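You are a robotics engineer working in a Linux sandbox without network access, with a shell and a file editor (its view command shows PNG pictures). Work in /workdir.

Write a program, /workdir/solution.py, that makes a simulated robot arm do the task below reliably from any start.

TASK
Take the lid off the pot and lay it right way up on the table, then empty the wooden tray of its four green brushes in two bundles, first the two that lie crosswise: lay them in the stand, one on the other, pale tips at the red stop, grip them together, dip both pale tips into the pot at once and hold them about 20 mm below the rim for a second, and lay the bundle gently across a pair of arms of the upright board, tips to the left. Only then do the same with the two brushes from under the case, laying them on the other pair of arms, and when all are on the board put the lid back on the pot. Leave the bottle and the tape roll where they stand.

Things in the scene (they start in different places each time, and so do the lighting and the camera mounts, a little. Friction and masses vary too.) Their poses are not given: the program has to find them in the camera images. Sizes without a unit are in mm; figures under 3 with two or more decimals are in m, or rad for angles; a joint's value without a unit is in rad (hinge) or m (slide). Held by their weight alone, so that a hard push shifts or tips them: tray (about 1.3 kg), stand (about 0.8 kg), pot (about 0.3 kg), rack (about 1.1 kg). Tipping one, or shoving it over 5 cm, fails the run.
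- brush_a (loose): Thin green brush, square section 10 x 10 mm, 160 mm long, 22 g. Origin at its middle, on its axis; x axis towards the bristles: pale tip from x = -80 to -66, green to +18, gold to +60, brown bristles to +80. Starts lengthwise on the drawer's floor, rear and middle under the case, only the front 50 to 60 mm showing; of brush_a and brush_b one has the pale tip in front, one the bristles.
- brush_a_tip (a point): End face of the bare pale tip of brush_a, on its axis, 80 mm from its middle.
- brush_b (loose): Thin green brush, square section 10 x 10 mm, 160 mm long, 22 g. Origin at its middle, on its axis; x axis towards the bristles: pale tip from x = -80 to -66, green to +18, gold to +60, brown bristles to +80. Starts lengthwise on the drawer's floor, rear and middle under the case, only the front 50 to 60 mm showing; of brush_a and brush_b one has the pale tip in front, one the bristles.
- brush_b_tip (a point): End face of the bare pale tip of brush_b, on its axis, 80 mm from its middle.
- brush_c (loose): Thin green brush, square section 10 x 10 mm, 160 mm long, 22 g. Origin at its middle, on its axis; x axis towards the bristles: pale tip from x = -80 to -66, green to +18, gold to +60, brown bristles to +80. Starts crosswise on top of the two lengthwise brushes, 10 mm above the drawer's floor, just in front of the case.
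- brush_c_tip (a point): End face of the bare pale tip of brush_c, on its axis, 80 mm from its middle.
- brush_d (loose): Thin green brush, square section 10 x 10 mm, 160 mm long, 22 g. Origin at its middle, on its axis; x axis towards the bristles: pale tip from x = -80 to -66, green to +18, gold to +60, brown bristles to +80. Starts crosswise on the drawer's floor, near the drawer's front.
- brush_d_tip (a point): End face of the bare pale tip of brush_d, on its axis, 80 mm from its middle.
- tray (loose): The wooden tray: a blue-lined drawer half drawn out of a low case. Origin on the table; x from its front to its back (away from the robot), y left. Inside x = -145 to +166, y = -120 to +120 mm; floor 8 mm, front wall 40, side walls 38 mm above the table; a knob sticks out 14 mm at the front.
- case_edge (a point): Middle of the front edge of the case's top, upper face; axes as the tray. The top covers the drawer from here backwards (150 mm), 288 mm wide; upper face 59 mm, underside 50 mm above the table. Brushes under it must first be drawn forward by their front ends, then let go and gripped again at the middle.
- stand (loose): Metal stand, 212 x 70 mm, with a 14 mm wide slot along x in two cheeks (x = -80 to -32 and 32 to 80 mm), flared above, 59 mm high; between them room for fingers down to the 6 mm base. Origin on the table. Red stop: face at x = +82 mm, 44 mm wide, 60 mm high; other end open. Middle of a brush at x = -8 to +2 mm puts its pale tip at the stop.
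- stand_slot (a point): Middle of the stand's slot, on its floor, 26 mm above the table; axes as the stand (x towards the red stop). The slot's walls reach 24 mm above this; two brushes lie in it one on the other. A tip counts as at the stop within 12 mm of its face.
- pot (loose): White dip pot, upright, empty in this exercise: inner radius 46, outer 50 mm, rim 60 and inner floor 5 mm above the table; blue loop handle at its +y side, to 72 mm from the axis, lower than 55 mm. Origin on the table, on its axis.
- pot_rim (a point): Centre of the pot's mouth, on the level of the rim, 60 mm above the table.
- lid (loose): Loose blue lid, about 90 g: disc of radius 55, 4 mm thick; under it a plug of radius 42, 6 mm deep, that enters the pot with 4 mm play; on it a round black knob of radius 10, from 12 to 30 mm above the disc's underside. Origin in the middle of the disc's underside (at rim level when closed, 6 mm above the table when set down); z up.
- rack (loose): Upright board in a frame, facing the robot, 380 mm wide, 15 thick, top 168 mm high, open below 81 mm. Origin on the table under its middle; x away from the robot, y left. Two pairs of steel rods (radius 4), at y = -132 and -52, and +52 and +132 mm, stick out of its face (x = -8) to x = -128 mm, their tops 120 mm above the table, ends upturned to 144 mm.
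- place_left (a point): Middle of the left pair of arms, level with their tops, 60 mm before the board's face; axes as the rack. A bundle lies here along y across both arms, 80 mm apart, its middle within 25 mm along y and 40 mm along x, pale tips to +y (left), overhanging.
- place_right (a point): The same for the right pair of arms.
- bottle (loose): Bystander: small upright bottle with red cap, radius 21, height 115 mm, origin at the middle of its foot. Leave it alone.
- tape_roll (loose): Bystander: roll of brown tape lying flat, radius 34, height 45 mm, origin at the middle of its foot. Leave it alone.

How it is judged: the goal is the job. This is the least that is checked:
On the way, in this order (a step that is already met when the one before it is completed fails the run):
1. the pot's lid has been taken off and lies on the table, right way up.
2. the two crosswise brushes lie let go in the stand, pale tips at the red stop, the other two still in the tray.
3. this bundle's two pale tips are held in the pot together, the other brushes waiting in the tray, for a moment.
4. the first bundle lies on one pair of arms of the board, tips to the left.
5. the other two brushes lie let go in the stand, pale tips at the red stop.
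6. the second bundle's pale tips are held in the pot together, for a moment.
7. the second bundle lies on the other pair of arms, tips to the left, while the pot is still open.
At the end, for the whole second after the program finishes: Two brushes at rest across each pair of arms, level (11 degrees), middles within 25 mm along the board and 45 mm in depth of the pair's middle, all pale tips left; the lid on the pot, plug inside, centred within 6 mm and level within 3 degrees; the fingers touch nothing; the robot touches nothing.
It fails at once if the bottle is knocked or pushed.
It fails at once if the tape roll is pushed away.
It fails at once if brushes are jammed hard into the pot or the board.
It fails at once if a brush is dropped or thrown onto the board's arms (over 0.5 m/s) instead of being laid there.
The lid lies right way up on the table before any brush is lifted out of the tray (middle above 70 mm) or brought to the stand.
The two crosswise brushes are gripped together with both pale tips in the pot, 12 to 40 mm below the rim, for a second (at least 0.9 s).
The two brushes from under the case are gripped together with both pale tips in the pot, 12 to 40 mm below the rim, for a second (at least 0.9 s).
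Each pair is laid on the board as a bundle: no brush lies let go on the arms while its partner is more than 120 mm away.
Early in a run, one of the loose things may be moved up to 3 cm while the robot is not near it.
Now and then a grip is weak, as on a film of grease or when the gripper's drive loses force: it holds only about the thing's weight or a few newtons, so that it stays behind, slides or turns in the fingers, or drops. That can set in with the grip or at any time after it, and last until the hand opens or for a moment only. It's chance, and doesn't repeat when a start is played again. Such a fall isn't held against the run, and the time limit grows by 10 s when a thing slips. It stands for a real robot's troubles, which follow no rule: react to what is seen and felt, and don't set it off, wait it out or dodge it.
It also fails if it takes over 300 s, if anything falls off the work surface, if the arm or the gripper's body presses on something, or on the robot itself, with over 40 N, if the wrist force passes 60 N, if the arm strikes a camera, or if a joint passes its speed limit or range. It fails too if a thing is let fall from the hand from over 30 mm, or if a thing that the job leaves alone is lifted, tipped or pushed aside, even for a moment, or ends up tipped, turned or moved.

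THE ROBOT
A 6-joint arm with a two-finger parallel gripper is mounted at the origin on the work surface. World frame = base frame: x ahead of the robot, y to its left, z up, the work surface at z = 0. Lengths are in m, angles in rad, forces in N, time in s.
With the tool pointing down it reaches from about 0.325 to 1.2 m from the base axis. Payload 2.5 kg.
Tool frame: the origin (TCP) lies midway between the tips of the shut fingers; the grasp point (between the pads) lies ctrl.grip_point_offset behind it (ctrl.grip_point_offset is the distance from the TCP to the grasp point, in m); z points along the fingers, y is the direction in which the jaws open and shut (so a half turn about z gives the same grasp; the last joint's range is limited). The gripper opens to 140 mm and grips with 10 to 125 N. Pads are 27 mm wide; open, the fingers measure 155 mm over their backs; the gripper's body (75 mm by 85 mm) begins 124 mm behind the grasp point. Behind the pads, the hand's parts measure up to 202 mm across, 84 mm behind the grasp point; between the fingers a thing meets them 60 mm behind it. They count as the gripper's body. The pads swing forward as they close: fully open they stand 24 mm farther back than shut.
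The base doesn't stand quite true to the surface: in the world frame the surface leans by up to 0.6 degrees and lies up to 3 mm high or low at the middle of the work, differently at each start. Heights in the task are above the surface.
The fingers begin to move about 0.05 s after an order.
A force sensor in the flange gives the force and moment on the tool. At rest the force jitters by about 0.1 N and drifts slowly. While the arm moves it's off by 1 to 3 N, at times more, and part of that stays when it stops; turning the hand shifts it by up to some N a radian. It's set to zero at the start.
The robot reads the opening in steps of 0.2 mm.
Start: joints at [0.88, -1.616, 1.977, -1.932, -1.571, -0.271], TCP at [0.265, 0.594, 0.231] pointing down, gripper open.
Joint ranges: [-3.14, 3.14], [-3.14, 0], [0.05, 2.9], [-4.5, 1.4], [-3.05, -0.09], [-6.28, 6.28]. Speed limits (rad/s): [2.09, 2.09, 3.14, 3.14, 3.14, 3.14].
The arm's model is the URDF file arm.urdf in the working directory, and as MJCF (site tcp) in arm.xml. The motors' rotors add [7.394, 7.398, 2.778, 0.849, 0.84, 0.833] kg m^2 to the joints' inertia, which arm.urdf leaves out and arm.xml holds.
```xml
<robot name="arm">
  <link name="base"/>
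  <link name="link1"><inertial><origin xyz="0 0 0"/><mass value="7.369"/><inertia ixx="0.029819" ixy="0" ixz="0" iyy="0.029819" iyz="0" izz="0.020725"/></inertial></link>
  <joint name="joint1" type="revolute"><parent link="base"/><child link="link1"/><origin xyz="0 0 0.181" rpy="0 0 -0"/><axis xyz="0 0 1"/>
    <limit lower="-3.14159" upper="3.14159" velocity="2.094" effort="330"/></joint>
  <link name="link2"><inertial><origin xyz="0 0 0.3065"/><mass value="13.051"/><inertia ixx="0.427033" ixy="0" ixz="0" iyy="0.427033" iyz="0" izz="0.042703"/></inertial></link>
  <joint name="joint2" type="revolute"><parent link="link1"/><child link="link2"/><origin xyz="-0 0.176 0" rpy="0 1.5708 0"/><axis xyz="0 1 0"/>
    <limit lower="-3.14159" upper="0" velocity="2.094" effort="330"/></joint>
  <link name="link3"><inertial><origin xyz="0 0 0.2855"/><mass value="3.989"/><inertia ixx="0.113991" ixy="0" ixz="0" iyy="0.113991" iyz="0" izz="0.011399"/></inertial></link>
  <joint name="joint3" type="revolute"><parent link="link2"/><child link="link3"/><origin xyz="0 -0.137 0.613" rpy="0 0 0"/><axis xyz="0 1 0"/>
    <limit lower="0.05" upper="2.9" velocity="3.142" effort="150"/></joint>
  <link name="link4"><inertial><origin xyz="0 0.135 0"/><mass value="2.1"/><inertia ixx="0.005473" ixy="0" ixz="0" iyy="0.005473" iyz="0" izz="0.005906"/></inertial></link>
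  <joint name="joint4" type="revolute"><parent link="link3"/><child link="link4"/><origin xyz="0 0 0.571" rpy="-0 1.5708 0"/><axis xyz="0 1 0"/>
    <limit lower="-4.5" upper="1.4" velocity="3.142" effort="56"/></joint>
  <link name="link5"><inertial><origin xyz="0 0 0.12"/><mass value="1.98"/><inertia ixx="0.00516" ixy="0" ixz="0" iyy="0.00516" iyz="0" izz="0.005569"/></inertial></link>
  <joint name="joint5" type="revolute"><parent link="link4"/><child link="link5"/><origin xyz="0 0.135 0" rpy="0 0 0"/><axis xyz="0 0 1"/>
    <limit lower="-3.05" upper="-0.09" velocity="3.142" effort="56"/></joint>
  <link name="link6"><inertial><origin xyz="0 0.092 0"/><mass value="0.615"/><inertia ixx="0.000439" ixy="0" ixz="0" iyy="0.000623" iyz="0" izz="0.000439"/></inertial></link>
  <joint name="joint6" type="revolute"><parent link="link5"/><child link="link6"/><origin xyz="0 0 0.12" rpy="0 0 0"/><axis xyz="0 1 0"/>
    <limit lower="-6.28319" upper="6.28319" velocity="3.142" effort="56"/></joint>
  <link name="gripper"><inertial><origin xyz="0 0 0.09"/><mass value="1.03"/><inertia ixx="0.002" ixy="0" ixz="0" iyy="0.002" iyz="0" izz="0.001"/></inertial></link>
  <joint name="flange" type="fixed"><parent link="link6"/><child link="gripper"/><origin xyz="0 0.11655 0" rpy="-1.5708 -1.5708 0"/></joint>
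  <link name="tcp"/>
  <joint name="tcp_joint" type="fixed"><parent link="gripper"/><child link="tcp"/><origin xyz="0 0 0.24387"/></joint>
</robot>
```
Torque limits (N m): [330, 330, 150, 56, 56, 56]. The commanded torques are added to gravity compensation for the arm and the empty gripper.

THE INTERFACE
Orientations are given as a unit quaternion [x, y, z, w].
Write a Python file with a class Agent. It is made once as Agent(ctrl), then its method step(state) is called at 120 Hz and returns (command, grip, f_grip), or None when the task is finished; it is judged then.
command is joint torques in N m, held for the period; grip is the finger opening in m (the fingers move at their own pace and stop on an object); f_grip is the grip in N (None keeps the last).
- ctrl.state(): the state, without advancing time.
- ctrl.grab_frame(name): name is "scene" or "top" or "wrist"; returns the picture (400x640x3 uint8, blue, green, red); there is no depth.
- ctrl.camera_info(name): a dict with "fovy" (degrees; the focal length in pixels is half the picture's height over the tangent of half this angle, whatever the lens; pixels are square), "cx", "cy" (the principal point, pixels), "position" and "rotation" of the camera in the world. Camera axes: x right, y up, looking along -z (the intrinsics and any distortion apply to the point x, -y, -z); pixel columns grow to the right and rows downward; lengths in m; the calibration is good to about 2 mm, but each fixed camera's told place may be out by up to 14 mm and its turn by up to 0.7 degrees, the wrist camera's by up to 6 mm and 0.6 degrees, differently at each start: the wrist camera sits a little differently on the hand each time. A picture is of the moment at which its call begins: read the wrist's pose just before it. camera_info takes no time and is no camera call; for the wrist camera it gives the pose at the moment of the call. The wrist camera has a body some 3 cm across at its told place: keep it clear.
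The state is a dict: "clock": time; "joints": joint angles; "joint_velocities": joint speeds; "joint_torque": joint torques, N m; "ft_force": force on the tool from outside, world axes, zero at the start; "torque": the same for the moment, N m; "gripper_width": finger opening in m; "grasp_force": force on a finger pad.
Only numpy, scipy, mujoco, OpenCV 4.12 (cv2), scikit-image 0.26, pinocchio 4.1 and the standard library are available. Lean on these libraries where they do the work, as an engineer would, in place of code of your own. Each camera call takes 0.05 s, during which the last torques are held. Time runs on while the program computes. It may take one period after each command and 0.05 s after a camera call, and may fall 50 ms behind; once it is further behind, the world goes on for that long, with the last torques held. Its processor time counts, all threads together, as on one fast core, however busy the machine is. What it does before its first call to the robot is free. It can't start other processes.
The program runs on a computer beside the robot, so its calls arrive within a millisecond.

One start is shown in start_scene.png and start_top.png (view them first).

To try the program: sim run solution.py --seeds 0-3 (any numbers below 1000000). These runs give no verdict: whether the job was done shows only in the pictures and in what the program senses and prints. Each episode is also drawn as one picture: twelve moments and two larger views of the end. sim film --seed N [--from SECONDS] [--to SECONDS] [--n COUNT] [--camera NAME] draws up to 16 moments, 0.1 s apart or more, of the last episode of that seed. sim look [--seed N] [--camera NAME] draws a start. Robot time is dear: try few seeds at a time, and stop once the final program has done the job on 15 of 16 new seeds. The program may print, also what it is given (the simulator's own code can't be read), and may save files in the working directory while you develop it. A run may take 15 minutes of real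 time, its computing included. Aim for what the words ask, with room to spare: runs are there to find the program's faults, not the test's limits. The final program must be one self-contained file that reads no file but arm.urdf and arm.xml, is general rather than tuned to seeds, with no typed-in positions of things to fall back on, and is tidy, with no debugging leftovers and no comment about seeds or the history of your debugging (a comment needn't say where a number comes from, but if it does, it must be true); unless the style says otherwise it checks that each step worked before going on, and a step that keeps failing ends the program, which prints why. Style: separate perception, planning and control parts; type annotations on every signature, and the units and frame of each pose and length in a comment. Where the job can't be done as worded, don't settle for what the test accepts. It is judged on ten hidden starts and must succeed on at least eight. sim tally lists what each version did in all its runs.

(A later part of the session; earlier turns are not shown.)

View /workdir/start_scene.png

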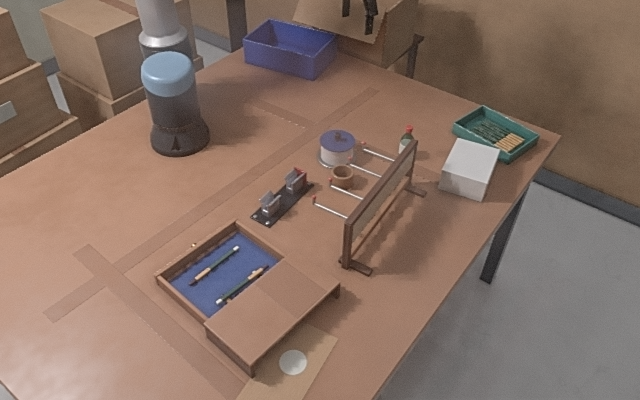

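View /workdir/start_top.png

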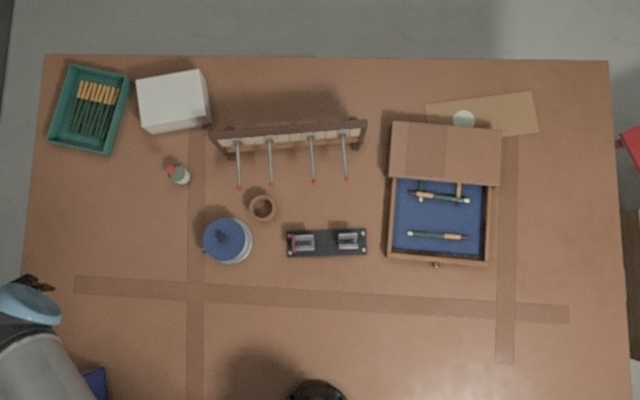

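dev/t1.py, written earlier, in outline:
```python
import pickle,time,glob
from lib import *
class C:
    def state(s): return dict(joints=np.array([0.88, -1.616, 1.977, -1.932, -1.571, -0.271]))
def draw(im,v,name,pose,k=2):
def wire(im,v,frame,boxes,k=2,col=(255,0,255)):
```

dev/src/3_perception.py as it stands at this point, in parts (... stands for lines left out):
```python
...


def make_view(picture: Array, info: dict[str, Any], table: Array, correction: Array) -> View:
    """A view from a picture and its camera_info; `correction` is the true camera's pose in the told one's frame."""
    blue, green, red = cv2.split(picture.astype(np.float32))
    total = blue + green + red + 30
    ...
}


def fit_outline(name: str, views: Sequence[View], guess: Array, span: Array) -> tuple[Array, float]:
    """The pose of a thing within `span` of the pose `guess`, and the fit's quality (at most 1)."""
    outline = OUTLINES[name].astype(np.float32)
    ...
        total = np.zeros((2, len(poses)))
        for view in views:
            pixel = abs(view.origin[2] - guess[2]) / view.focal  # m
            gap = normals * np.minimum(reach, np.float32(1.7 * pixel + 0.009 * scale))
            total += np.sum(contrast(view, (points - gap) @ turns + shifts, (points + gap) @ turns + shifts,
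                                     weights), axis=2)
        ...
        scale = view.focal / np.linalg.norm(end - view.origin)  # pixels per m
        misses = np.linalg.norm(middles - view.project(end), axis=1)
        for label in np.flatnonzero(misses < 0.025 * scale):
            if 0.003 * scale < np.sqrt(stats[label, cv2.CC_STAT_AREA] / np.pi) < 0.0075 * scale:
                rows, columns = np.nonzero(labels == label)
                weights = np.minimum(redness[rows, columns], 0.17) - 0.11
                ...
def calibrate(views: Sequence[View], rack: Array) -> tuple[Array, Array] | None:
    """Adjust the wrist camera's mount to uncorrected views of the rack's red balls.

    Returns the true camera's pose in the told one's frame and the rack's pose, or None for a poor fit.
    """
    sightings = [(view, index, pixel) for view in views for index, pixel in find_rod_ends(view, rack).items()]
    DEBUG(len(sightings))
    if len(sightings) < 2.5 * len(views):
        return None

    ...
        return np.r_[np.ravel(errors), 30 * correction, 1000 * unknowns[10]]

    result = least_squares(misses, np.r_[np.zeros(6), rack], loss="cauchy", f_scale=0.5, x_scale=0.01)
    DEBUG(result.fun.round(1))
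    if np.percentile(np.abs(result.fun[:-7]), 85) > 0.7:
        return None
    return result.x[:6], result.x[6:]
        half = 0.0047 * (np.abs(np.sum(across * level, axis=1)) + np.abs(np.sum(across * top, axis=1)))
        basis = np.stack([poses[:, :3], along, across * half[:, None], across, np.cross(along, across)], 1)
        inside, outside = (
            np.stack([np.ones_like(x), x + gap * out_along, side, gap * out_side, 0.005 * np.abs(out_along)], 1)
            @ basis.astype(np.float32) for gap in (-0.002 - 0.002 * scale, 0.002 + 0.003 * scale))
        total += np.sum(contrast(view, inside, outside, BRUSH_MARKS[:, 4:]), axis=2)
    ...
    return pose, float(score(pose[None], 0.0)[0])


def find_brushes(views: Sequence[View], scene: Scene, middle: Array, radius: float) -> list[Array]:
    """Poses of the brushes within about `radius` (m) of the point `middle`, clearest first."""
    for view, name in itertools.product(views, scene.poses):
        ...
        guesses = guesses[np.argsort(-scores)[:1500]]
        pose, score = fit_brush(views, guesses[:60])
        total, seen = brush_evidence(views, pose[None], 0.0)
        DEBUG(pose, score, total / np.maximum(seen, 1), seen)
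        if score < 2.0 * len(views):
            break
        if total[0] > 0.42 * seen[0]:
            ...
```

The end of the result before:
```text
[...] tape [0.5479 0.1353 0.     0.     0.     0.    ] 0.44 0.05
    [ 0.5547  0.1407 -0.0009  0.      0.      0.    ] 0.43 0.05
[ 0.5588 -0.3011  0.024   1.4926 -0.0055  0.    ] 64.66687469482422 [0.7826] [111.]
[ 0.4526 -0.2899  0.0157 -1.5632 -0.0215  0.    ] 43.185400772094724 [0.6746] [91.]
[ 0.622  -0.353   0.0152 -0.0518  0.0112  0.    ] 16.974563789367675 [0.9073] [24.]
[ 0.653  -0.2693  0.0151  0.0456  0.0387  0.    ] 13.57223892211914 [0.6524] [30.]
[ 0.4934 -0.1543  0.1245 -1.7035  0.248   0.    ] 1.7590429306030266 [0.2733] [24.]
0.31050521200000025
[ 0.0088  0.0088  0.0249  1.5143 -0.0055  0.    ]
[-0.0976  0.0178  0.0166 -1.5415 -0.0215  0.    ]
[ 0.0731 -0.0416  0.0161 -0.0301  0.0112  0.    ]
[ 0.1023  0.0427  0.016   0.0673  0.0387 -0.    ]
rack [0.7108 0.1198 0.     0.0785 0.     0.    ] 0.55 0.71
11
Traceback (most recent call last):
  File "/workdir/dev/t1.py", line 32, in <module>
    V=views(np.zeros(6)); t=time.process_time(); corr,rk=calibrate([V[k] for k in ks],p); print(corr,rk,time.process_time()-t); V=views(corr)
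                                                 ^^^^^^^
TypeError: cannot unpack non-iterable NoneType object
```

```bash
cd /workdir; cat > dev/t2.py <<'EOF'
from t1 import *
sh,log=pickle.load(open(f'dev/d/probe.pkl','rb'))
rack=np.array([0.7108,0.1198,0,0.0785,0,0])
for k in (2,3,5,6,7,9):
    view=make_view(sh[k][2],sh[k][1],np.zeros(6),np.zeros(6))
    _, labels, stats, middles = cv2.connectedComponentsWithStats((-view.features[...,2] > 0.11).astype(np.uint8))
    for end in outward(rack,ROD_ENDS):
        sc=view.focal/np.linalg.norm(end-view.origin); m=np.linalg.norm(middles-view.project(end),axis=1); i=m.argmin(); print(k,round(m[i]/sc*1e3,1),round(np.sqrt(stats[i,4]/np.pi)/sc*1e3,1),end=' | ')
    print()
EOF
python3 dev/t2.py
```

```text
2 19.6 7.6 | 2 17.0 6.0 | 2 15.3 5.8 | 2 15.0 5.3 | 
3 15.8 5.5 | 3 15.6 6.1 | 3 16.7 7.0 | 3 18.1 8.1 | 
5 74.5 6.2 | 5 16.2 6.1 | 5 15.0 8.3 | 5 16.0 6.1 | 
6 28.8 9.9 | 6 25.8 7.0 | 6 24.0 5.9 | 6 24.3 5.6 | 
7 8.8 278.3 | 7 26.3 5.6 | 7 30.2 6.2 | 7 34.5 7.8 | 
9 29.4 7.6 | 9 28.7 6.6 | 9 29.6 6.8 | 9 32.1 6.7 |
```

```bash
cd /workdir; python3 - <<'EOF'
def sub(f,a,b):
    s=open(f).read(); assert a in s,(f,a); open(f,'w').write(s.replace(a,b,1))
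p='dev/src/3_perception.py'
sub(p,"    DEBUG(len(sightings))\n",""); sub(p,"    DEBUG(result.fun.round(1))\n",""); sub(p,"0.0075 * scale","0.009 * scale")
sub(p,"        DEBUG(pose, score, total / np.maximum(seen, 1), seen)\n","")
sub(p,"0.005 * np.abs(out_along)], 1)","0.002 + 0.003 * np.abs(out_along)], 1)")
s=open(p).read()
s+='''def find_held_brush(view: View, hand: Array, expected: Array) -> tuple[Array, float]:
    """Where a brush lies in the fingers, given that it was at `expected`, and the fit's quality.

    `expected` and the result are in the frame of the hand pose `hand`. One view gives the slide along
    the brush and the turn between the pads, but not the depth.
    """
    def placed(changes: Array) -> Array:
        """Brush poses for changes (slide, 0, 0, 0, turn, 0) to the expected one."""
        turns = axes(start) @ axes(changes)
        return np.c_[start[:3] + turns[:, :, 0] * changes[:, :1], Rotation.from_matrix(turns).as_euler("ZYX")]

    def score(changes: Array, scale: float) -> Array:
        """The score, with a slight preference for no turn."""
        return brush_score([view], placed(changes), scale) - 4 * np.abs(changes[:, 4])

    start = compose(hand, expected)
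    grid = [make_pose([slide, 0, 0], pitch=turn) for slide in np.arange(-0.06, 0.06, 0.002)
            for turn in np.linspace(-0.9, 0.9, 13)]
    pose = placed(refine(score, np.array(grid), np.array([0.002, 0, 0, 0, 0.08, 0]), rounds=6)[None])
    total, seen = brush_evidence([view], pose, 0.0)
    return relative(hand, pose[0]), float(total[0] / max(seen[0], 12))


def is_bare(view: View, points: Array, radius: float) -> Array:
    """Whether the table's own colour is all that shows within `radius` (m) of each of the points (m)."""
    offsets = np.array([[x, y, 0] for x in np.linspace(-1, 1, 11) for y in np.linspace(-1, 1, 11) if np.hypot(x, y) <= 1])
    warmth = view.sample(points[:, None] + radius * offsets)[..., 1]
    return (warmth > 0.4 * np.median(warmth)).all(axis=1)


'''
open(p,'w').write(s)
EOF
cat > dev/src/4_planning.py <<'EOF'
# ======================================================================================
# Planning
# ======================================================================================

HOME_YAW = np.pi / 2  # rad; the hand's yaw stays within half a turn of this
CLEAR_HEIGHT = 0.19  # m; with the TCP this high the hand passes over everything
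BRUSH_OPENING, LID_OPENING = 0.024, 0.045  # m
TIP_LIFT = 0.002  # m that the fingertips stay above a single brush's underside
DIP_PITCH, DIP_DEPTH = np.radians(48), 0.021  # rad, m below the rim
FLIP = make_pose([0, 0, 0], np.pi)  # turns a brush's frame so that x points to its pale tip


@dataclass
class Grasp:
    """How to take a brush."""
    hand: Array  # hand pose
    opening: float  # m
    load: Load
    way_out: list[Array]  # hand poses that carry it clear of its surroundings


def unwound(hand: Array) -> Array:
    """The same hand pose with its yaw in the range the wrist works in."""
    return np.r_[hand[:3], wrap(hand[3], HOME_YAW), hand[4:]]


def at_height(pose: Array, height: float) -> Array:
    """The pose moved up or down to this height (m)."""
    return np.r_[pose[:2], height, pose[3:]]


def backed_off(hand: Array, distance: float) -> Array:
    """The hand pose `distance` (m) back along the fingers."""
    return np.r_[outward(hand, [0, 0, distance]), hand[3:]]


def between(corners: Sequence[Array]) -> Array:
    """Hand poses about 8 mm or 0.1 rad apart along straight legs between the poses `corners`."""
    return np.vstack([np.linspace(a, b, 2 + int(max(np.linalg.norm((b - a)[:3]) / 0.008, np.abs(b - a)[3:].max() / 0.1)))
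                      for a, b in itertools.pairwise(corners)])


def viewpoint(camera: Array, eye: Array, yaw: float = HOME_YAW, pitch: float = 0.0) -> Array:
    """The hand pose with these angles (rad) that puts the camera, at `camera` (m) on the hand, at the point `eye`."""
    return make_pose(eye - axes(make_pose([0, 0, 0], yaw, pitch)) @ camera, yaw, pitch)


def route(scene: Scene, start: Array, goal: Array, opening: float, load: Load | None) -> list[Array]:
    """Corners of the lowest roomy way between two hand poses: up, across and down."""
    for height in (0.085, 0.14, CLEAR_HEIGHT, 0.24):
        across = [at_height(pose, max(height, pose[2])) for pose in (start, goal)]
        if scene.clearance(between(across), opening, load) > 0.02:
            break
    corners = [start, *across, goal]
    return [b for a, b in itertools.pairwise(corners) if np.abs(b - a).max() > 1e-3] or [goal]


def free_spot(scene: Scene, spots: Array, near: Array, load: Load) -> Array:
    """Of the points `spots` on the table, the one nearest the point `near` with room all round for the load."""
    shifts = np.array([[0.02, 0.02], [0.02, -0.02], [-0.02, 0.02], [-0.02, -0.02]])
    for spot in spots[np.argsort(np.linalg.norm(spots[:, :2] - near[:2], axis=1))]:
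        hands = [make_pose([*(spot[:2] + shift), z], HOME_YAW) for shift in shifts for z in (0.047, 0.11)]
        low = [at_height(hand, 0.02) for hand in hands[::2]]
        if scene.clearance(hands, LID_OPENING, load) > 0.025 and scene.clearance(low, None, load) > 0.004:
            return spot
    raise Failure("there is no free place on the table")


def in_tray(scene: Scene, brush: Array) -> bool:
    """Whether the middle of the brush at this pose is inside the drawer."""
    x, y, z = inward(scene["tray"], brush[:3])
    return bool(TRAY_FRONT < x < 0.166 and abs(y) < TRAY_SIDE and z < 0.045)


def depth_under_case(scene: Scene, brush: Array) -> float:
    """How far (m) the brush at this pose reaches under the case; negative if it is clear of it."""
    if not in_tray(scene, brush):
        return -np.inf
    ends = inward(scene["tray"], outward(brush, [[-BRUSH_HALF, 0, 0], [BRUSH_HALF, 0, 0]]))
    return float(ends[:, 0].max() + BRUSH_SIDE / 2 - CASE_EDGE)


def in_slot(scene: Scene, brush: Array) -> bool:
    """Whether the brush at this pose lies along the stand's slot, either way round."""
    x, y, _, yaw, _, _ = relative(scene["stand"], brush)
    return bool(abs(x) < 0.05 and abs(y) < 0.005 and abs(np.sin(yaw)) < 0.06)


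def layer(scene: Scene, brush: Array) -> tuple[int, float] | None:
    """For a brush that lies flat: 0 on its support or 1 on another brush, and its axis' exact height (m)."""
    if in_tray(scene, brush):
        support = TRAY_FLOOR
    elif in_slot(scene, brush):
        support = SLOT_FLOOR
    else:
        support = ARM_TOP if brush[2] > 0.1 else 0.0
    index = int(brush[2] > support + BRUSH_SIDE)
    height = support + (index + 0.5) * BRUSH_SIDE
    return (index, height) if abs(brush[4]) < 0.07 and abs(brush[2] - height) < 0.005 else None


def seated(scene: Scene, brush: Array) -> bool:
    """Whether the brush at this pose lies in the slot with its pale tip at the stop."""
    gap = STOP_FACE - inward(scene["stand"], outward(brush, [-BRUSH_HALF, 0, 0]))[0]
    return in_slot(scene, brush) and layer(scene, brush) is not None and -0.003 < gap < 0.009


def on_arms(scene: Scene, brush: Array, pair: int) -> bool:
    """Whether the brush at this pose lies as it should across a pair of the rack's arms."""
    x, y, z, yaw, pitch, _ = relative(scene["rack"], brush)
    return bool(abs(x - ARM_PLACE) < 0.038 and abs(y - PAIR_Y[pair]) < 0.021 and 0 < z - ARM_TOP < 0.022
                and abs(wrap(yaw + np.pi / 2)) < 0.3 and abs(pitch) < 0.14)


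def ways_out(hand: Array) -> Iterable[list[Array]]:
    """Ways to lift a gripped brush: straight up, or first sideways from under something."""
    yield [at_height(hand, max(0.085, hand[2] + 0.045))]
    for distance, rise, angle in itertools.product((0.03, 0.06, 0.10, 0.14), (0.006, 0.05), np.arange(12) * np.pi / 6):
        aside = hand + make_pose([distance * np.cos(angle), distance * np.sin(angle), rise])
        yield [hand + rise * UP, aside, at_height(aside, CLEAR_HEIGHT)]


def grips(scene: Scene, brush: Array, offsets: Iterable[float]) -> Iterable[tuple[Array, float, Load]]:
    """Hand poses, openings (m) and loads that fit round the brush at this pose, at `offsets` (m) along it."""
    for roll, offset, opening in itertools.product((0.0, 0.25, -0.25), offsets, (BRUSH_OPENING, 0.016)):
        tip_height = TIP_LIFT - BRUSH_SIDE / 2 + 0.01 * abs(roll)
        hand = unwound(compose(compose(brush, FLIP), make_pose([-offset, 0, tip_height], roll=roll)))
        above = backed_off(hand, 0.06)
        if (scene.clearance([hand], opening) > 0.001 and scene.clearance(
                between([at_height(above, max(above[2], CLEAR_HEIGHT)), above, hand]), opening) > 0.001):
            yield hand, opening, Load("brush", make_pose([offset, 0, -tip_height], np.pi))


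def plan_grasp(scene: Scene, brush: Array) -> Grasp | None:
    """A grasp on the brush at this pose, as near its middle as the surroundings allow."""
    offsets = sorted(np.arange(-0.072, 0.073, 0.008), key=abs)
    for hand, opening, load in itertools.islice(grips(scene, brush, offsets), 6):
        resting = min(0.0, scene.clearance([hand], None, load))
        for way in ways_out(hand):
            if scene.clearance(between([hand + 0.002 * UP, *way]), BRUSH_SIDE, load) > resting - 0.0005:
                return Grasp(hand, opening, load, way)
    return None


def plan_draw(scene: Scene, brush: Array) -> Grasp | None:
    """A grasp on the front end of a brush under the case, and the pull that brings all of it out."""
    forward = -axes(scene["tray"])[:, 0]
    sign = np.sign(axes(brush)[:, 0] @ forward)
    pull = make_pose(forward * (depth_under_case(scene, brush) + 0.009))
    for hand, opening, load in grips(scene, brush, sign * np.array([0.064, 0.072, 0.054, 0.04])):
        return Grasp(hand, opening, load, [hand + pull])
    return None


def plan_nudge(scene: Scene, brush: Array) -> tuple[Array, Array] | None:
    """For a brush with no room beside it: a hand pose with shut fingertips on it, and a drag (m) that frees it."""
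    options = []
    for side, offset in itertools.product((1, -1), (0.0, 0.03, -0.03, 0.06, -0.06)):
        hand = unwound(compose(compose(brush, FLIP), make_pose([offset, side * 0.005, BRUSH_SIDE / 2])))
        drag, load = side * 0.022 * axes(hand)[:, 1], Load("brush", relative(hand, brush + 0.003 * UP))
        if scene.clearance(between([at_height(hand, CLEAR_HEIGHT), hand, hand + make_pose(drag)]), 0.0) > 0.0005:
            room = scene.clearance(between([hand + make_pose(drag / 2), hand + make_pose(drag * 1.3)]), None, load)
            options.append((round(room, 3) - 0.01 * abs(offset), hand, drag))
    return max(options, key=lambda option: option[0])[1:] if options else None


def plan_dip(scene: Scene, load: Load) -> Array:
    """The hand pose that holds the bundle's tips in the pot, from the side with most room."""
    options = []
    for turn in (0.0, 0.3, -0.3, 0.6, -0.6):
        heading = make_pose(scene["pot"][:3], HOME_YAW + turn)
        tips = compose(heading, make_pose([0.011, 0, POT_RIM - DIP_DEPTH], pitch=DIP_PITCH))
        hand = unwound(hand_for(compose(compose(tips, FLIP), make_pose([BRUSH_HALF, 0, 0])), load.pose))
        room = scene.clearance(between([hand + 0.06 * UP, hand]), BRUSH_SIDE, load)
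        options.append((min(room, 0.015) - 0.001 * abs(turn), hand))
    room, hand = max(options, key=lambda option: option[0])
    if room < 0.003:
        raise Setback("there is no room to dip the bundle")
    return hand


def plan_hang(scene: Scene, load: Load, pair: int) -> Array:
    """The hand pose that lays the bundle across a pair of arms."""
    options = []
    for shift in (0.0, 0.012, -0.012):
        place = make_pose([ARM_PLACE + shift, PAIR_Y[pair], ARM_TOP + BRUSH_SIDE], -np.pi / 2)
        hand = unwound(hand_for(compose(scene["rack"], place), load.pose))
        options.append((min(scene.clearance([hand], BRUSH_OPENING), 0.01) - 0.01 * abs(shift), hand))
    return max(options, key=lambda option: option[0])[1]


EOF
cat > dev/src/5_job.py <<'EOF'
# ======================================================================================
# The job
# ======================================================================================

BRUSH_MASS, LID_MASS = 0.022, 0.090  # kg
LEAST_QUALITY = {"tray": 0.25, "stand": 0.3, "lid": 0.35, "pot": 0.25, "rack": 0.4, "bottle": 0.45, "tape": 0.3}
TRIES = 6


class Job:
    """The task, step by step; every step is checked and retried from a fresh look."""

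    def __init__(self, ctrl: Any, arm: Arm) -> None:
        self.ctrl, self.arm = ctrl, arm
        self.camera = inward(arm.pose, ctrl.camera_info("wrist")["position"])  # m, in the hand pose's frame
        self.correction = np.zeros(6)  # the true wrist camera's pose in the told one's frame
        self.scene = Scene(self.camera)
        self.spots = np.zeros((0, 3))  # points (m) of bare table within easy reach
        self.load: Load | None = None
        self.leads: list[Array] = []  # points (m) near which something was dropped or set aside
        self.hung = 0  # bundles on the board
        self.dipped = False  # whether the present bundle has been dipped

    def run(self) -> Steps:
        """Do the whole job."""
        yield from self.locate_roughly()
        yield from self.persist("calibrate the wrist camera", self.calibrate_camera)
        yield from self.persist("take the lid off", self.take_lid_off)
        while self.hung < 2:
            yield from self.persist("dip a bundle and lay it on the board", self.process_bundle)
            self.hung, self.dipped = self.hung + 1, False
        yield from self.persist("put the lid back", self.put_lid_back)
        yield from self.arm.wait(0.2)

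    def persist(self, what: str, action: Callable[[], Steps], tries: int = TRIES) -> Steps:
        """Run an action until it gets through without a Setback."""
        for _ in range(tries):
            try:
                return (yield from action())
            except Setback as setback:
                print(f"{self.arm.state['clock']:.1f} s: trying to {what}: {setback}")
                yield from self.clear_hand()
        raise Failure(f"could not {what} in {tries} tries")

    def clear_hand(self) -> Steps:
        """After a Setback, set down whatever is still held and bring the hand up."""
        arm = self.arm
        for _ in range(3):
            try:
                self.leads.append(arm.pose[:3])
                if self.load and not arm.lost_grip():
                    yield from self.set_aside()
                else:
                    yield from self.let_go()
                return
            except Setback as setback:
                print(f"{arm.state['clock']:.1f} s: while clearing the hand: {setback}")
        raise Failure("could not free the hand")

    # ---- looking

    def shoot(self) -> Steps:
        """A view from the wrist camera, with the fingers masked."""
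        arm = self.arm
        yield from arm.steady()
        info, hand = self.ctrl.camera_info("wrist"), arm.hand_pose(self.ctrl.state()["joints"])
        view = make_view(self.ctrl.grab_frame("wrist"), info, arm.table, self.correction)
        view.cover(hand, finger_boxes(arm.width), opaque=True)
        return view

    def look(self, point: Array, *names: str) -> Steps:
        """Two views from above a point (m); the named things and any bystander in view are located anew."""
        eye = np.r_[point[:2], max(CLEAR_HEIGHT, point[2] + 0.11) + self.camera[2]]
        eye[:2] *= max(1.0, 0.43 / np.linalg.norm(eye[:2]))
        hands = [viewpoint(self.camera, eye + side * np.array([0.055, 0.022, 0.0])) for side in (-1, 1)]
        views = []
        for hand in sorted(hands, key=lambda hand: np.linalg.norm((hand - self.arm.pose)[:3])):
            yield from self.travel(hand)
            views.append((yield from self.shoot()))
        for name in names:
            if not self.locate(name, views):
                raise Setback(f"the {name} is not to be seen")
        for name in ("bottle", "tape"):
            if abs(self.scene[name][1] - point[1]) < 0.08:
                self.locate(name, views)
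        yield from self.arm.steady()
        return views

    def locate(self, name: str, views: Sequence[View], reach: float = 0.045) -> bool:
        """Find a thing within `reach` (m) of where it was last seen. Returns whether that worked."""
        turn = 0.15 if name in ("tray", "stand", "rack") else 0.0
        pose, quality = fit_outline(name, views, self.scene[name], np.array([reach, reach, 0, turn, 0, 0]))
        if quality > LEAST_QUALITY[name]:
            self.scene[name] = pose
        return quality > LEAST_QUALITY[name]

    def locate_roughly(self) -> Steps:
        """Find every thing, and the bare parts of the table, in the overhead camera's picture."""
        yield from self.arm.steady()
        view = make_view(self.ctrl.grab_frame("top"), self.ctrl.camera_info("top"), self.arm.table, np.zeros(6))
        ahead, region = [0.58, 0.0], [0.26, 0.5]  # middle and half size (m) of the area before the robot
        for name, height, yaw, turn in (("rack", 0, 0, 0.35), ("tray", 0, 0, 0.35), ("stand", 0, HOME_YAW, 0.5),
                                        ("lid", POT_RIM, 0, 0), ("bottle", 0, 0, 0), ("tape", 0, 0, 0)):
            yield from self.arm.steady()
            self.scene[name], _ = fit_outline(name, [view], make_pose([*ahead, height], yaw), np.r_[region, 0, turn, 0, 0])
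        self.scene["pot"] = at_height(self.scene["lid"], 0.0)
        spots = np.array([[radius * np.cos(angle), radius * np.sin(angle), 0.0]
                          for radius in np.arange(0.39, 0.62, 0.025) for angle in np.arange(-1.2, 1.2, 0.06)])
        self.spots = spots[is_bare(view, spots, 0.085)]

    def calibrate_camera(self) -> Steps:
        """Correct the wrist camera's mount from the rack's red balls, and find the table's plane."""
        arm, scene = self.arm, self.scene
        self.correction, views = np.zeros(6), []
        for yaw, pitch, aside in ((1.2, 0.0, 0.0), (2.2, -0.35, 0.03), (3.1, 0.4, -0.05), (3.1, 0.0, 0.07),
                                  (1.6, 0.25, -0.06), (0.2, 0.0, -0.05), (0.5, -0.25, 0.06)):
            target = outward(scene["rack"], ROD_ENDS.mean(axis=0))
            eye = outward(make_pose(target, yaw, pitch), [0.02, aside, 0.33 - 0.08 * min(pitch, 0)])
            yield from arm.move(viewpoint(self.camera, eye, yaw, pitch))
            views.append((yield from self.shoot()))
            if len(views) == 1 and not self.locate("rack", views, 0.07):
                raise Setback("the rack is not to be seen")
            arm.opening = FULL_OPENING
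        fit = calibrate(views, scene["rack"])
        if fit is None:
            raise Setback("the views of the rack disagree")
        self.correction, rack = fit
        scene["rack"] = make_pose([*rack[:2], 0.0], rack[3])
        for name in ("bottle", "tape", "stand", "lid"):
            yield from arm.steady()
            self.locate(name, views, 0.06)
        scene["pot"] = at_height(scene["lid"], 0.0)
        yield from self.level_table(outward(rack, ROD_ENDS) - [0, 0, ROD_ENDS[0, 2]])

    def level_table(self, points: Array) -> Steps:
        """Set the table frame from points (m) of the surface below the rack and one touched with the fingertips."""
        arm = self.arm
        spot = free_spot(self.scene, self.spots[self.spots[:, 0] < points[:, 0].min() - 0.15], self.scene["pot"],
                         Load("lid", np.zeros(6)))
        arm.opening = 0.0
        yield from self.travel(make_pose([*spot[:2], points[:, 2].mean() + 0.009], HOME_YAW))
        if not (yield from arm.creep(-0.018 * UP[:3])):
            raise Setback("the fingertips did not find the table")
        points = np.vstack([points, arm.pose[:3]])
        slope_x, slope_y, height = np.linalg.lstsq(np.c_[points[:, :2], np.ones(len(points))], points[:, 2])[0]
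        if np.hypot(slope_x, slope_y) > 0.02:
            raise Setback("the table's measured lean is not believable")
        arm.set_table(compose(arm.table, make_pose([0, 0, height], 0.0, -slope_x, slope_y)))
        yield from arm.move(arm.pose + 0.03 * UP)

    def see_brushes(self, point: Array, *names: str) -> Steps:
        """Poses of the brushes around a point (m), highest first; flat ones get their exact height."""
        views = yield from self.look(point, *names)
        brushes = []
        for brush in find_brushes(views, self.scene, point, 0.2):
            flat = layer(self.scene, brush)
            brushes.append(make_pose([*brush[:2], flat[1]], brush[3]) if flat else brush)
        yield from self.arm.steady()
        return sorted(brushes, key=lambda brush: -brush[2])

    # ---- handling

    def travel(self, goal: Array) -> Steps:
        """Move the hand to a pose by a clear route."""
        arm = self.arm
        yield from arm.move(*route(self.scene, arm.pose, goal, max(arm.width, arm.opening), self.load))

    def take(self, hand: Array, opening: float, load: Load, width: float) -> Steps:
        """Come down along the fingers to a hand pose and grip a thing that is `width` (m) wide."""
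        arm = self.arm
        arm.opening = opening
        above = backed_off(hand, 0.06)
        yield from arm.move(*route(self.scene, arm.pose, above, opening, None), backed_off(hand, 0.012))
        if (yield from arm.creep(hand[:3] - arm.pose[:3])):
            if np.linalg.norm(hand[:3] - arm.pose[:3]) > 0.003:
                raise Setback("the fingertips landed on something")
            yield from arm.move(backed_off(arm.pose, 0.001))
        yield from arm.grip(width - 0.003, width + 0.005)
        self.load = load

    def put_down(self, hand: Array, slack: float) -> Steps:
        """Lower the load towards a hand pose, the last `slack` (m) by touch, and let go of it."""
        arm = self.arm
        yield from arm.move(hand + slack * UP)
        if (yield from arm.creep(-(slack + 0.003) * UP[:3])):
            yield from arm.move(arm.pose + 0.0003 * UP)
        yield from self.let_go()

    def let_go(self) -> Steps:
        """Open the fingers a little and back away."""
        arm = self.arm
        self.load = None
        yield from arm.set_opening(min(arm.width + 0.012, FULL_OPENING))
        yield from arm.move(backed_off(arm.pose, 0.04))
        arm.opening = BRUSH_OPENING

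    def set_aside(self) -> Steps:
        """Lay the load on a free place on the table."""
        arm, load = self.arm, self.load
        height = {"brush": BRUSH_SIDE / 2, "bundle": BRUSH_SIDE, "lid": LID_PLUG}[load.kind]
        taken = [lead for lead in self.leads if lead[2] == 0.0]
        spots = np.array([spot for spot in self.spots if all(np.linalg.norm(spot - lead) > 0.1 for lead in taken)])
        spot = free_spot(self.scene, spots, arm.pose, Load(load.kind, make_pose([0, 0, 0], load.pose[3])))
        target = make_pose([*spot[:2], height], HOME_YAW + load.pose[3])
        hand = unwound(hand_for(target, load.pose))
        yield from arm.move(at_height(arm.pose, max(arm.pose[2], 0.085)))
        yield from self.travel(hand + 0.07 * UP)
        self.leads.append(spot)
        yield from self.put_down(hand, 0.02)

    def check_brushes_held(self) -> Steps:
        """Check by sight that the load still lies in the fingers as it should, and note a small slide."""
        view = yield from self.shoot()
        load = self.load
        to_top = make_pose([0, 0, BRUSH_SIDE / 2 if load.kind == "bundle" else 0.0])
        expected = compose(load.pose, to_top)
        seen, quality = find_held_brush(view, self.arm.pose, expected)
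        slide, _, _, _, turn, _ = relative(expected, seen)
        if self.arm.lost_grip() or quality < 0.25:
            raise Setback("no brush shows between the fingers")
        load.pose = compose(load.pose, make_pose([slide, 0, 0], pitch=turn if abs(turn) > 0.15 else 0.0))
        if abs(slide) > 0.006 or abs(turn) > 0.15:
            raise Setback(f"it slid {slide * 1000:.0f} mm and turned {np.degrees(turn):.0f} degrees in the fingers")

    # ---- the lid

    def find_lid(self) -> Steps:
        """Locate the lid, wherever and however it lies."""
        scene = self.scene
        for point in [scene["lid"][:3], *reversed(self.leads), scene["pot"][:3]]:
            for _ in range(2):
                views = yield from self.look(point)
                guess = make_pose([*point[:2], 0.035])
                lid, quality = fit_outline("lid", views, guess, np.array([0.12, 0.1, 0.035, 0, 0, 0]))
                if quality < 0.7 * LEAST_QUALITY["lid"]:
                    break
                if np.linalg.norm(lid[:2] - point[:2]) < 0.05:
                    lid, quality = fit_outline("lid", views, lid, np.array([0.003, 0.003, 0.005, 0, 0.3, 0.3]))
                    if quality < LEAST_QUALITY["lid"]:
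                        break
                    scene["lid"], self.leads = lid, []
                    return
                point = lid[:3]
        raise Setback("the lid is not to be seen")

    def lid_rests_at(self, height: float) -> bool:
        """Whether the lid was last seen level with its underside at this height (m)."""
        lid = self.scene["lid"]
        return bool(abs(lid[2] - height) < 0.004 and np.hypot(lid[4], lid[5]) < 0.07)

    def lift_lid(self) -> Steps:
        """Grip the lid by its knob and raise it."""
        lid = self.scene["lid"]
        for height in (LID_PLUG, POT_RIM):
            if self.lid_rests_at(height):
                lid = make_pose([*lid[:2], height])
        hand = compose(lid, make_pose([0, 0, 0.009], HOME_YAW))
        self.scene["lid"] = PARKED
        try:
            yield from self.take(hand, LID_OPENING, Load("lid", relative(hand, lid)), 0.020)
            yield from self.arm.move(hand + 0.035 * UP)
        finally:
            self.scene.poses["lid"] = lid

    def take_lid_off(self) -> Steps:
        """Lay the lid on the table."""
        yield from self.find_lid()
        if self.lid_rests_at(LID_PLUG):
            return
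        if self.lid_rests_at(POT_RIM):
            self.scene["pot"] = at_height(make_pose(self.scene["lid"]), 0.0)
        yield from self.lift_lid()
        yield from self.set_aside()
        self.scene["lid"] = make_pose([*self.leads[-1][:2], LID_PLUG])
        yield from self.find_lid()
        if not self.lid_rests_at(LID_PLUG):
            raise Setback("the lid does not lie flat on the table")

    def lid_is_shut(self) -> bool:
        """Whether the lid was last seen seated in the pot."""
        return self.lid_rests_at(POT_RIM) and np.linalg.norm((self.scene["lid"] - self.scene["pot"])[:2]) < 0.0035

    def put_lid_back(self) -> Steps:
        """Seat the lid in the pot."""
        scene = self.scene
        if np.linalg.norm((scene["lid"] - scene["pot"])[:2]) > 0.11 and not self.leads:
            yield from self.look(scene["pot"][:3], "pot")
        yield from self.find_lid()
        if self.lid_is_shut():
            return
        yield from self.lift_lid()
        shut = at_height(scene["pot"], POT_RIM)
        hand = unwound(hand_for(shut, self.load.pose))
        yield from self.travel(hand + 0.035 * UP)
        scene.poses["lid"] = shut
        yield from self.put_down(hand, 0.02)
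        yield from self.find_lid()
        if not self.lid_is_shut():
            raise Setback("the lid is not seated in the pot")

    # ---- the brushes

    def is_due(self, brush: Array) -> bool:
        """Whether the brush at this pose is one of the present pair that has yet to go into the stand."""
        scene = self.scene
        waiting = self.hung == 0 and depth_under_case(scene, brush) > 0.05
        return not (waiting or seated(scene, brush) or any(on_arms(scene, brush, pair) for pair in range(self.hung)))

    def next_brush(self) -> Steps:
        """Find a brush that is due. Returns its pose; the others near it become obstacles."""
        scene = self.scene
        drawer = outward(scene["tray"], [(TRAY_FRONT + CASE_EDGE) / 2, 0, 0])
        sweep = [np.array([x, y, 0.0]) for x in (scene["pot"][0], outward(scene["rack"], [ARM_PLACE, 0, 0])[0])
                 for y in drawer[1] + 0.16 * np.arange(-1, 6)]
        places = [*reversed(self.leads), drawer, *sorted(sweep, key=lambda point: np.linalg.norm(point - scene["pot"][:3]))]
        for point in places:
            for _ in range(2):
                names = ["tray"] if np.linalg.norm((point - drawer)[:2]) < 0.08 else []
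                brushes = yield from self.see_brushes(point, *names)
                due = sorted(filter(self.is_due, brushes), key=lambda brush: depth_under_case(scene, brush) > 0)
                if not due:
                    break
                if in_tray(scene, due[0]) and names or np.linalg.norm((due[0] - make_pose(point))[:2]) < 0.06:
                    scene.set_brushes([brush for brush in brushes if brush is not due[0]])
                    return due[0]
                point = drawer if in_tray(scene, due[0]) else due[0][:3]
            self.leads = self.leads[:-1]
        raise Failure("a brush is nowhere to be seen")

    def draw_out(self, brush: Array) -> Steps:
        """Pull the brush at this pose from under the case by its front end, and let go of it."""
        grasp = plan_draw(self.scene, brush)
        if grasp is None:
            raise Setback("there is no room to grip the brush's front end")
        yield from self.arm.steady()
        yield from self.take(grasp.hand, grasp.opening, grasp.load, BRUSH_SIDE)
        self.load = None
        yield from self.arm.move(*grasp.way_out, pace=0.7)
        yield from self.let_go()

    def nudge(self, brush: Array) -> Steps:
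        """Drag the brush at this pose away from what lies against it, with the fingertips on top of it."""
        arm, plan = self.arm, plan_nudge(self.scene, brush)
        if plan is None:
            raise Setback("the brush lies where the fingers can't get at it")
        hand, drag = plan
        yield from arm.set_opening(0.0)
        yield from self.travel(hand + 0.008 * UP)
        if (yield from arm.creep(-0.013 * UP[:3])):
            yield from arm.creep(drag, BUMP_FORCE)
        yield from self.let_go()

    def add_brush(self, stacked: int) -> Steps:
        """Bring the next brush to the stand, which holds `stacked` brushes, or one move nearer to it."""
        arm, scene = self.arm, self.scene
        for _ in range(TRIES):
            brush = yield from self.next_brush()
            if depth_under_case(scene, brush) > 0:
                yield from self.draw_out(brush)
                continue
            grasp = plan_grasp(scene, brush)
            yield from arm.steady()
            if grasp is None:
                yield from self.nudge(brush)
                continue
            yield from self.take(grasp.hand, grasp.opening, grasp.load, BRUSH_SIDE)
            yield from arm.move(*grasp.way_out)
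            scene.set_brushes([])
            square = layer(scene, brush) and abs(grasp.load.pose[0]) < 0.01 and abs(grasp.hand[5]) < 0.01
            if square and not in_slot(scene, brush):
                return (yield from self.lay_in_stand(stacked))
            yield from self.set_aside()
        raise Setback("the brush does not come free")

    def lay_in_stand(self, stacked: int) -> Steps:
        """Lay the held brush in the slot on top of `stacked` others, its pale tip 4 mm from the stop."""
        place = make_pose([STOP_FACE - 0.004 - BRUSH_HALF, 0, SLOT_FLOOR + (stacked + 0.5) * BRUSH_SIDE], np.pi)

        def hand() -> Array:
            """The hand pose for what is now known of the stand and the load."""
            return unwound(hand_for(compose(self.scene["stand"], place), self.load.pose))

        yield from self.travel(at_height(hand(), 0.085))
        yield from self.check_brushes_held()
        yield from self.arm.move(at_height(hand(), 0.066))
        yield from self.put_down(hand(), 0.008)

    def fill_stand(self) -> Steps:
        """See to it that two brushes lie in the stand. Returns the upper one's pose."""
        scene = self.scene
        for _ in range(4):
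            brushes = yield from self.see_brushes(scene["stand"][:3], "stand")
            stack = [brush for brush in brushes if seated(scene, brush)]
            stacked = layer(scene, stack[0])[0] + 1 if stack else 0
            if stacked == 2:
                return stack[0]
            self.leads += [brush[:3] for brush in reversed(brushes) if self.is_due(brush) and not in_tray(scene, brush)]
            yield from self.add_brush(stacked)
            self.leads = [lead for lead in self.leads[:-1]]
        raise Setback("the brushes do not stay in the stand")

    def bundle_is_hung(self) -> Steps:
        """Whether the present bundle lies on its pair of arms."""
        scene = self.scene
        brushes = yield from self.see_brushes(outward(scene["rack"], [ARM_PLACE, PAIR_Y[self.hung], ARM_TOP]))
        good = [brush for brush in brushes if on_arms(scene, brush, self.hung)]
        return len(good) >= 2 or any(brush[2] > ARM_TOP + BRUSH_SIDE for brush in good)

    def check_bundle(self) -> Steps:
        """Check by weight and by sight that both brushes are still held as they were."""
        mass = yield from self.arm.weigh()
        yield from self.check_brushes_held()
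        if mass < -1.4 * BRUSH_MASS:
            raise Setback(f"the bundle weighs only {mass * 1000:.0f} g")

    def process_bundle(self) -> Steps:
        """Bundle the present pair of brushes, dip it and lay it on the board."""
        arm, scene = self.arm, self.scene
        if self.dipped and (yield from self.bundle_is_hung()):
            return
        self.dipped = False
        top = yield from self.persist("lay two brushes in the stand", self.fill_stand)
        yield from self.look(outward(scene["rack"], [ARM_PLACE - 0.03, 0, ARM_TOP]), "rack")
        yield from self.look(scene["pot"][:3], "pot")
        hand = compose(scene["stand"], make_pose([inward(scene["stand"], top[:3])[0], 0, SLOT_FLOOR - 0.004]))
        yield from self.take(hand, BRUSH_OPENING, Load("bundle", make_pose([0, 0, BRUSH_SIDE + 0.004], np.pi)), BRUSH_SIDE)
        yield from arm.move(at_height(hand, 0.085))
        yield from self.check_bundle()

        dip = plan_dip(scene, self.load)
        yield from self.travel(dip + 0.05 * UP)
        yield from self.check_brushes_held()
        dip = plan_dip(scene, self.load)
        yield from arm.move(dip, pace=0.7)
        yield from self.check_bundle()
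        yield from arm.wait(0.1)
        yield from arm.move(dip + 0.05 * UP)
        self.dipped = True

        yield from self.travel(plan_hang(scene, self.load, self.hung) + 0.055 * UP)
        yield from self.check_bundle()
        yield from self.put_down(plan_hang(scene, self.load, self.hung), 0.012)
        if not (yield from self.bundle_is_hung()):
            raise Setback("the bundle does not lie properly on the arms")


class Agent:
    """Runs the job one control period at a time."""

    def __init__(self, ctrl: Any) -> None:
        self.arm = Arm(ctrl)
        self.steps = Job(ctrl, self.arm).run()

    def step(self, state: dict[str, Any]) -> tuple[Array, float, float] | None:
        """Joint torques (N m), finger opening (m) and grip force (N), or None when the program is over."""
        self.arm.state = state
        try:
            next(self.steps)
        except StopIteration:
            return None
        except Failure as failure:
            print(f"giving up: {failure}")
            return None
        return self.arm.torque(), self.arm.opening, GRIP_FORCE
EOF
cat > dev/harness.py <<'EOF'


# ---------------- development harness ----------------
import pickle, time as _time, traceback, functools
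np.set_printoptions(precision=4, suppress=True, linewidth=200)
REC = dict(shots=[], log=[], ev=[]); CUR = {}
def note(*a):
    REC['ev'].append((CUR['arm'].state['clock'], len(REC['shots']), ' '.join(str(x) for x in a)))
_print = print
def print(*a): _print(*a); note('!!!', *a)
def wrapf(name, fmt):
    f = globals()[name]
    def g(*a, **k):
        t = _time.process_time(); r = f(*a, **k); note(name, fmt(a, r), 'cpu %.2f' % (_time.process_time() - t)); return r
    globals()[name] = g
wrapf('fit_outline', lambda a, r: f'{a[0]} {r[0]} q={r[1]:.2f}')
wrapf('fit_brush', lambda a, r: f'{r[0]} s={r[1]:.1f} ' + str(np.ravel(brush_evidence(a[0], r[0][None], 0.0))))
wrapf('find_brushes', lambda a, r: len(r))
wrapf('calibrate', lambda a, r: r)
wrapf('find_held_brush', lambda a, r: f'{relative(a[2], r[0])} q={r[1]:.2f}')
for n in ('plan_grasp', 'plan_draw'): wrapf(n, lambda a, r: r and (r.hand, r.opening, r.load.pose[0], len(r.way_out)))
for n in ('plan_nudge', 'plan_dip', 'free_spot'): wrapf(n, lambda a, r: r)
def wrapg(cls, name, enter=False):
    f = getattr(cls, name)
    def g(self, *a, **k):
        if enter: note('>>', name); CUR['phase'] = name
        r = yield from f(self, *a, **k)
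        if not enter: note(name, r, CUR['arm'].pose, 'w=%.1f' % (CUR['arm'].width * 1e3))
        return r
    setattr(cls, name, g)
for n in ('creep', 'weigh', 'grip'): wrapg(Arm, n)
for n in ('take_lid_off', 'put_lid_back', 'add_brush', 'draw_out', 'nudge', 'lay_in_stand', 'set_aside', 'process_bundle', 'clear_hand', 'bundle_is_hung'): wrapg(Job, n, True)
class Spy:
    def __init__(s, c): s.c = c; s.state = c.state; s.camera_info = c.camera_info; s.grip_point_offset = c.grip_point_offset
    def grab_frame(s, n):
        st, ci = s.c.state(), s.c.camera_info(n); im = s.c.grab_frame(n); j = CUR['job']
        REC['shots'].append(dict(name=n, ci=ci, im=im, q=np.array(st['joints']), w=st['gripper_width'], t=st['clock'], table=j.arm.table.copy(), corr=j.correction.copy(), poses=dict(j.scene.poses)))
        return im
_init = Job.__init__
def _i(s, c, a): _init(s, c, a); CUR['job'] = s; CUR['arm'] = a
Job.__init__ = _i
_Agent = Agent
INJECT = None
class Agent(_Agent):
    def __init__(s, ctrl):
        s.id = '%05d' % int(abs(ctrl.camera_info('top')['position'][0]) * 1e7 % 1e5); super().__init__(Spy(ctrl)); s.saved = 0
    def save(s):
        pickle.dump(REC, open(f'dev/d/r_{s.id}.pkl', 'wb'))
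        open(f'dev/d/r_{s.id}.txt', 'w').write('\n'.join('%.2f [%d] %s' % e for e in REC['ev']) + '\n')
    def step(s, st):
        try: r = super().step(st)
        except Exception: print(traceback.format_exc()); r = None
        a = s.arm
        if r is None: _print('id', s.id, 'table', a.table); s.save(); return None
        if INJECT: r = INJECT(s, st, r)
        REC['log'].append(np.r_[st['clock'], a.reference[0] - st['joints'], st['ft_force'], st['gripper_width'], st['grasp_force'], a.held_width or 0, a.loads[-1] if a.loads else np.zeros(6), st['joints']])
        if st['clock'] > s.saved + 3 and a.held_width is None and not a.reference[1].any():
            s.saved = st['clock']; open(f'dev/d/r_{s.id}.txt', 'w').write('\n'.join('%.2f [%d] %s' % e for e in REC['ev']) + '\n')
            if st['clock'] > 290: s.save()
        return r
EOF
cat > dev/build.sh <<'EOF'
cd /workdir; cat dev/src/[0-5]*.py > solution.py; cat solution.py dev/harness.py > dev/run.py; cp solution.py dev/lib.py
EOF
sh dev/build.sh; time sim run dev/run.py --seeds 1; cat dev/d/r_*.txt
```

```text
seed 1: ran (74.86 s, 2.77 s of it while the program computed)
  peaks (forces smoothed over 0.04 s; joint_speed as a share of its limit): {'wrist_N': 21.68, 'joint_speed': 0.8}
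  printed:
    14.2 s: trying to calibrate the wrist camera: the hand bumped into something
    25.8 s: trying to calibrate the wrist camera: the hand bumped into something
    37.7 s: trying to calibrate the wrist camera: the hand bumped into something
    49.4 s: trying to calibrate the wrist camera: the hand bumped into something
    61.2 s: trying to calibrate the wrist camera: the hand bumped into something
    73.0 s: trying to calibrate the wrist camera: the hand bumped into something
    giving up: could not calibrate the wrist camera in 6 tries
    id 49834 table [ 0.     -0.      0.0074  0.      0.0153 -0.005 ]
seed 1 drawn, picture: /workdir/pics/film_7_1.png
1 run
0.27 [1] fit_outline rack [0.7107 0.1195 0.     0.076  0.     0.    ] q=0.56 cpu 0.78
0.78 [1] fit_outline tray [ 0.5393 -0.2605  0.      0.114   0.      0.    ] q=0.55 cpu 1.11
1.42 [1] fit_outline stand [0.4331 0.2691 0.     1.7561 0.     0.    ] q=0.63 cpu 1.26
2.19 [1] fit_outline lid [0.4155 0.0143 0.06   0.     0.     0.    ] q=0.75 cpu 0.07
2.30 [1] fit_outline bottle [0.5991 0.3771 0.     0.     0.     0.    ] q=0.75 cpu 0.02
2.41 [1] fit_outline tape [0.4626 0.1899 0.     0.     0.     0.    ] q=0.36 cpu 0.05
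4.58 [2] fit_outline rack [0.7171 0.1051 0.     0.0875 0.     0.    ] q=0.84 cpu 0.02
11.44 [8] calibrate (array([ 0.0039, -0.0015,  0.0008,  0.0025,  0.0029,  0.0008]), array([ 0.7229,  0.1041, -0.0023,  0.0842, -0.    , -0.003 ])) cpu 0.12
11.60 [8] fit_outline bottle [0.611  0.3582 0.     0.     0.     0.    ] q=0.52 cpu 0.04
11.71 [8] fit_outline tape [0.5318 0.1467 0.     0.     0.     0.    ] q=0.31 cpu 0.09
11.82 [8] fit_outline stand [0.4314 0.2379 0.     1.7576 0.     0.    ] q=0.34 cpu 0.21
12.03 [8] fit_outline lid [ 0.4213 -0.0024  0.06    0.      0.      0.    ] q=0.55 cpu 0.08
12.03 [8] free_spot [0.2932 0.2572 0.    ] cpu 0.02
13.94 [8] creep True [0.2932 0.2572 0.0016 1.5708 0.     0.    ] w=0.0
14.15 [8] !!! 14.2 s: trying to calibrate the wrist camera: the hand bumped into something
14.15 [8] >> clear_hand
16.07 [9] fit_outline rack [0.7157 0.1055 0.     0.1016 0.     0.    ] q=0.79 cpu 0.04
22.93 [15] calibrate (array([ 0.0042, -0.0016,  0.0007,  0.0022,  0.0022,  0.0006]), array([ 0.7208,  0.104 , -0.0001,  0.0844, -0.    ,  0.0008])) cpu 0.12
23.09 [15] fit_outline bottle [0.6089 0.3596 0.     0.     0.     0.    ] q=0.43 cpu 0.04
23.20 [15] fit_outline tape [0.5302 0.1472 0.     0.     0.     0.    ] q=0.31 cpu 0.07
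23.31 [15] fit_outline stand [0.4305 0.2364 0.     1.7547 0.     0.    ] q=0.46 cpu 0.21
23.52 [15] fit_outline lid [ 0.4204 -0.0031  0.06    0.      0.      0.    ] q=0.53 cpu 0.06
23.52 [15] free_spot [0.2932 0.2572 0.    ] cpu 0.01
25.62 [15] creep True [ 0.2932  0.2572 -0.      1.5708 -0.      0.    ] w=0.0
25.83 [15] !!! 25.8 s: trying to calibrate the wrist camera: the hand bumped into something
25.83 [15] >> clear_hand
27.76 [16] fit_outline rack [0.7154 0.1047 0.     0.0911 0.     0.    ] q=0.80 cpu 0.02
34.62 [22] calibrate (array([ 0.0043, -0.0011,  0.0004,  0.0015,  0.0022,  0.0019]), array([0.7209, 0.1042, 0.0002, 0.0852, 0.    , 0.0009])) cpu 0.08
34.77 [22] fit_outline bottle [0.6081 0.3601 0.     0.     0.     0.    ] q=0.44 cpu 0.04
34.88 [22] fit_outline tape [0.5304 0.1466 0.     0.     0.     0.    ] q=0.31 cpu 0.08
35.04 [22] fit_outline stand [0.4307 0.2364 0.     1.7524 0.     0.    ] q=0.46 cpu 0.23
35.30 [22] fit_outline lid [ 0.4206 -0.0033  0.06    0.      0.      0.    ] q=0.54 cpu 0.09
35.30 [22] free_spot [0.2932 0.2572 0.    ] cpu 0.02
37.49 [22] creep True [0.2932 0.2572 0.     1.5708 0.     0.    ] w=0.0
37.70 [22] !!! 37.7 s: trying to calibrate the wrist camera: the hand bumped into something
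37.70 [22] >> clear_hand
39.62 [23] fit_outline rack [0.7156 0.1046 0.     0.089  0.     0.    ] q=0.80 cpu 0.04
46.48 [29] calibrate (array([ 0.0038, -0.0014,  0.0007,  0.0024,  0.0034,  0.0012]), array([ 0.7211,  0.104 , -0.0001,  0.0845, -0.    , -0.0017])) cpu 0.08
46.63 [29] fit_outline bottle [0.608  0.3603 0.     0.     0.     0.    ] q=0.45 cpu 0.04
46.74 [29] fit_outline tape [0.5303 0.1468 0.     0.     0.     0.    ] q=0.31 cpu 0.07
46.85 [29] fit_outline stand [0.4307 0.2365 0.     1.7527 0.     0.    ] q=0.46 cpu 0.19
47.04 [29] fit_outline lid [ 0.4207 -0.0032  0.06    0.      0.      0.    ] q=0.54 cpu 0.10
47.04 [29] free_spot [0.2932 0.2572 0.    ] cpu 0.02
49.20 [29] creep True [0.2932 0.2572 0.     1.5708 0.     0.    ] w=0.0
49.42 [29] !!! 49.4 s: trying to calibrate the wrist camera: the hand bumped into something
49.42 [29] >> clear_hand
51.34 [30] fit_outline rack [0.7156 0.1047 0.     0.0909 0.     0.    ] q=0.80 cpu 0.04
58.20 [36] calibrate (array([ 0.0039, -0.0016,  0.0007,  0.0028,  0.0028,  0.0004]), array([ 0.7209,  0.1039, -0.0001,  0.0839,  0.    , -0.    ])) cpu 0.05
58.36 [36] fit_outline bottle [0.6082 0.3601 0.     0.     0.     0.    ] q=0.44 cpu 0.02
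58.47 [36] fit_outline tape [0.5301 0.1469 0.     0.     0.     0.    ] q=0.31 cpu 0.06
58.62 [36] fit_outline stand [0.4305 0.2365 0.     1.7532 0.     0.    ] q=0.46 cpu 0.13
58.85 [36] fit_outline lid [ 0.4206 -0.0026  0.06    0.      0.      0.    ] q=0.54 cpu 0.07
58.85 [36] free_spot [0.2932 0.2572 0.    ] cpu 0.01
61.03 [36] creep True [ 0.2932  0.2572 -0.0001  1.5708  0.      0.    ] w=0.0
61.24 [36] !!! 61.2 s: trying to calibrate the wrist camera: the hand bumped into something
61.24 [36] >> clear_hand
63.17 [37] fit_outline rack [0.7154 0.1047 0.     0.0912 0.     0.    ] q=0.80 cpu 0.02
70.03 [43] calibrate (array([ 0.0039, -0.0017,  0.0006,  0.0021,  0.0032,  0.0001]), array([ 0.7208,  0.1039,  0.0002,  0.0846, -0.    , -0.0006])) cpu 0.06
70.18 [43] fit_outline bottle [0.6083 0.3601 0.     0.     0.     0.    ] q=0.44 cpu 0.02
70.29 [43] fit_outline tape [0.5303 0.1466 0.     0.     0.     0.    ] q=0.31 cpu 0.04
70.40 [43] fit_outline stand [0.4307 0.2364 0.     1.7526 0.     0.    ] q=0.46 cpu 0.12
70.62 [43] fit_outline lid [ 0.4205 -0.0033  0.06    0.      0.      0.    ] q=0.54 cpu 0.05
70.62 [43] free_spot [0.2932 0.2572 0.    ] cpu 0.00
72.79 [43] creep True [ 0.2932  0.2572  0.0001  1.5708  0.     -0.    ] w=0.0
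73.00 [43] !!! 73.0 s: trying to calibrate the wrist camera: the hand bumped into something
73.00 [43] >> clear_hand
73.47 [43] !!! giving up: could not calibrate the wrist camera in 6 tries

real	1m58.326s
user	0m0.043s
sys	0m0.013s
```

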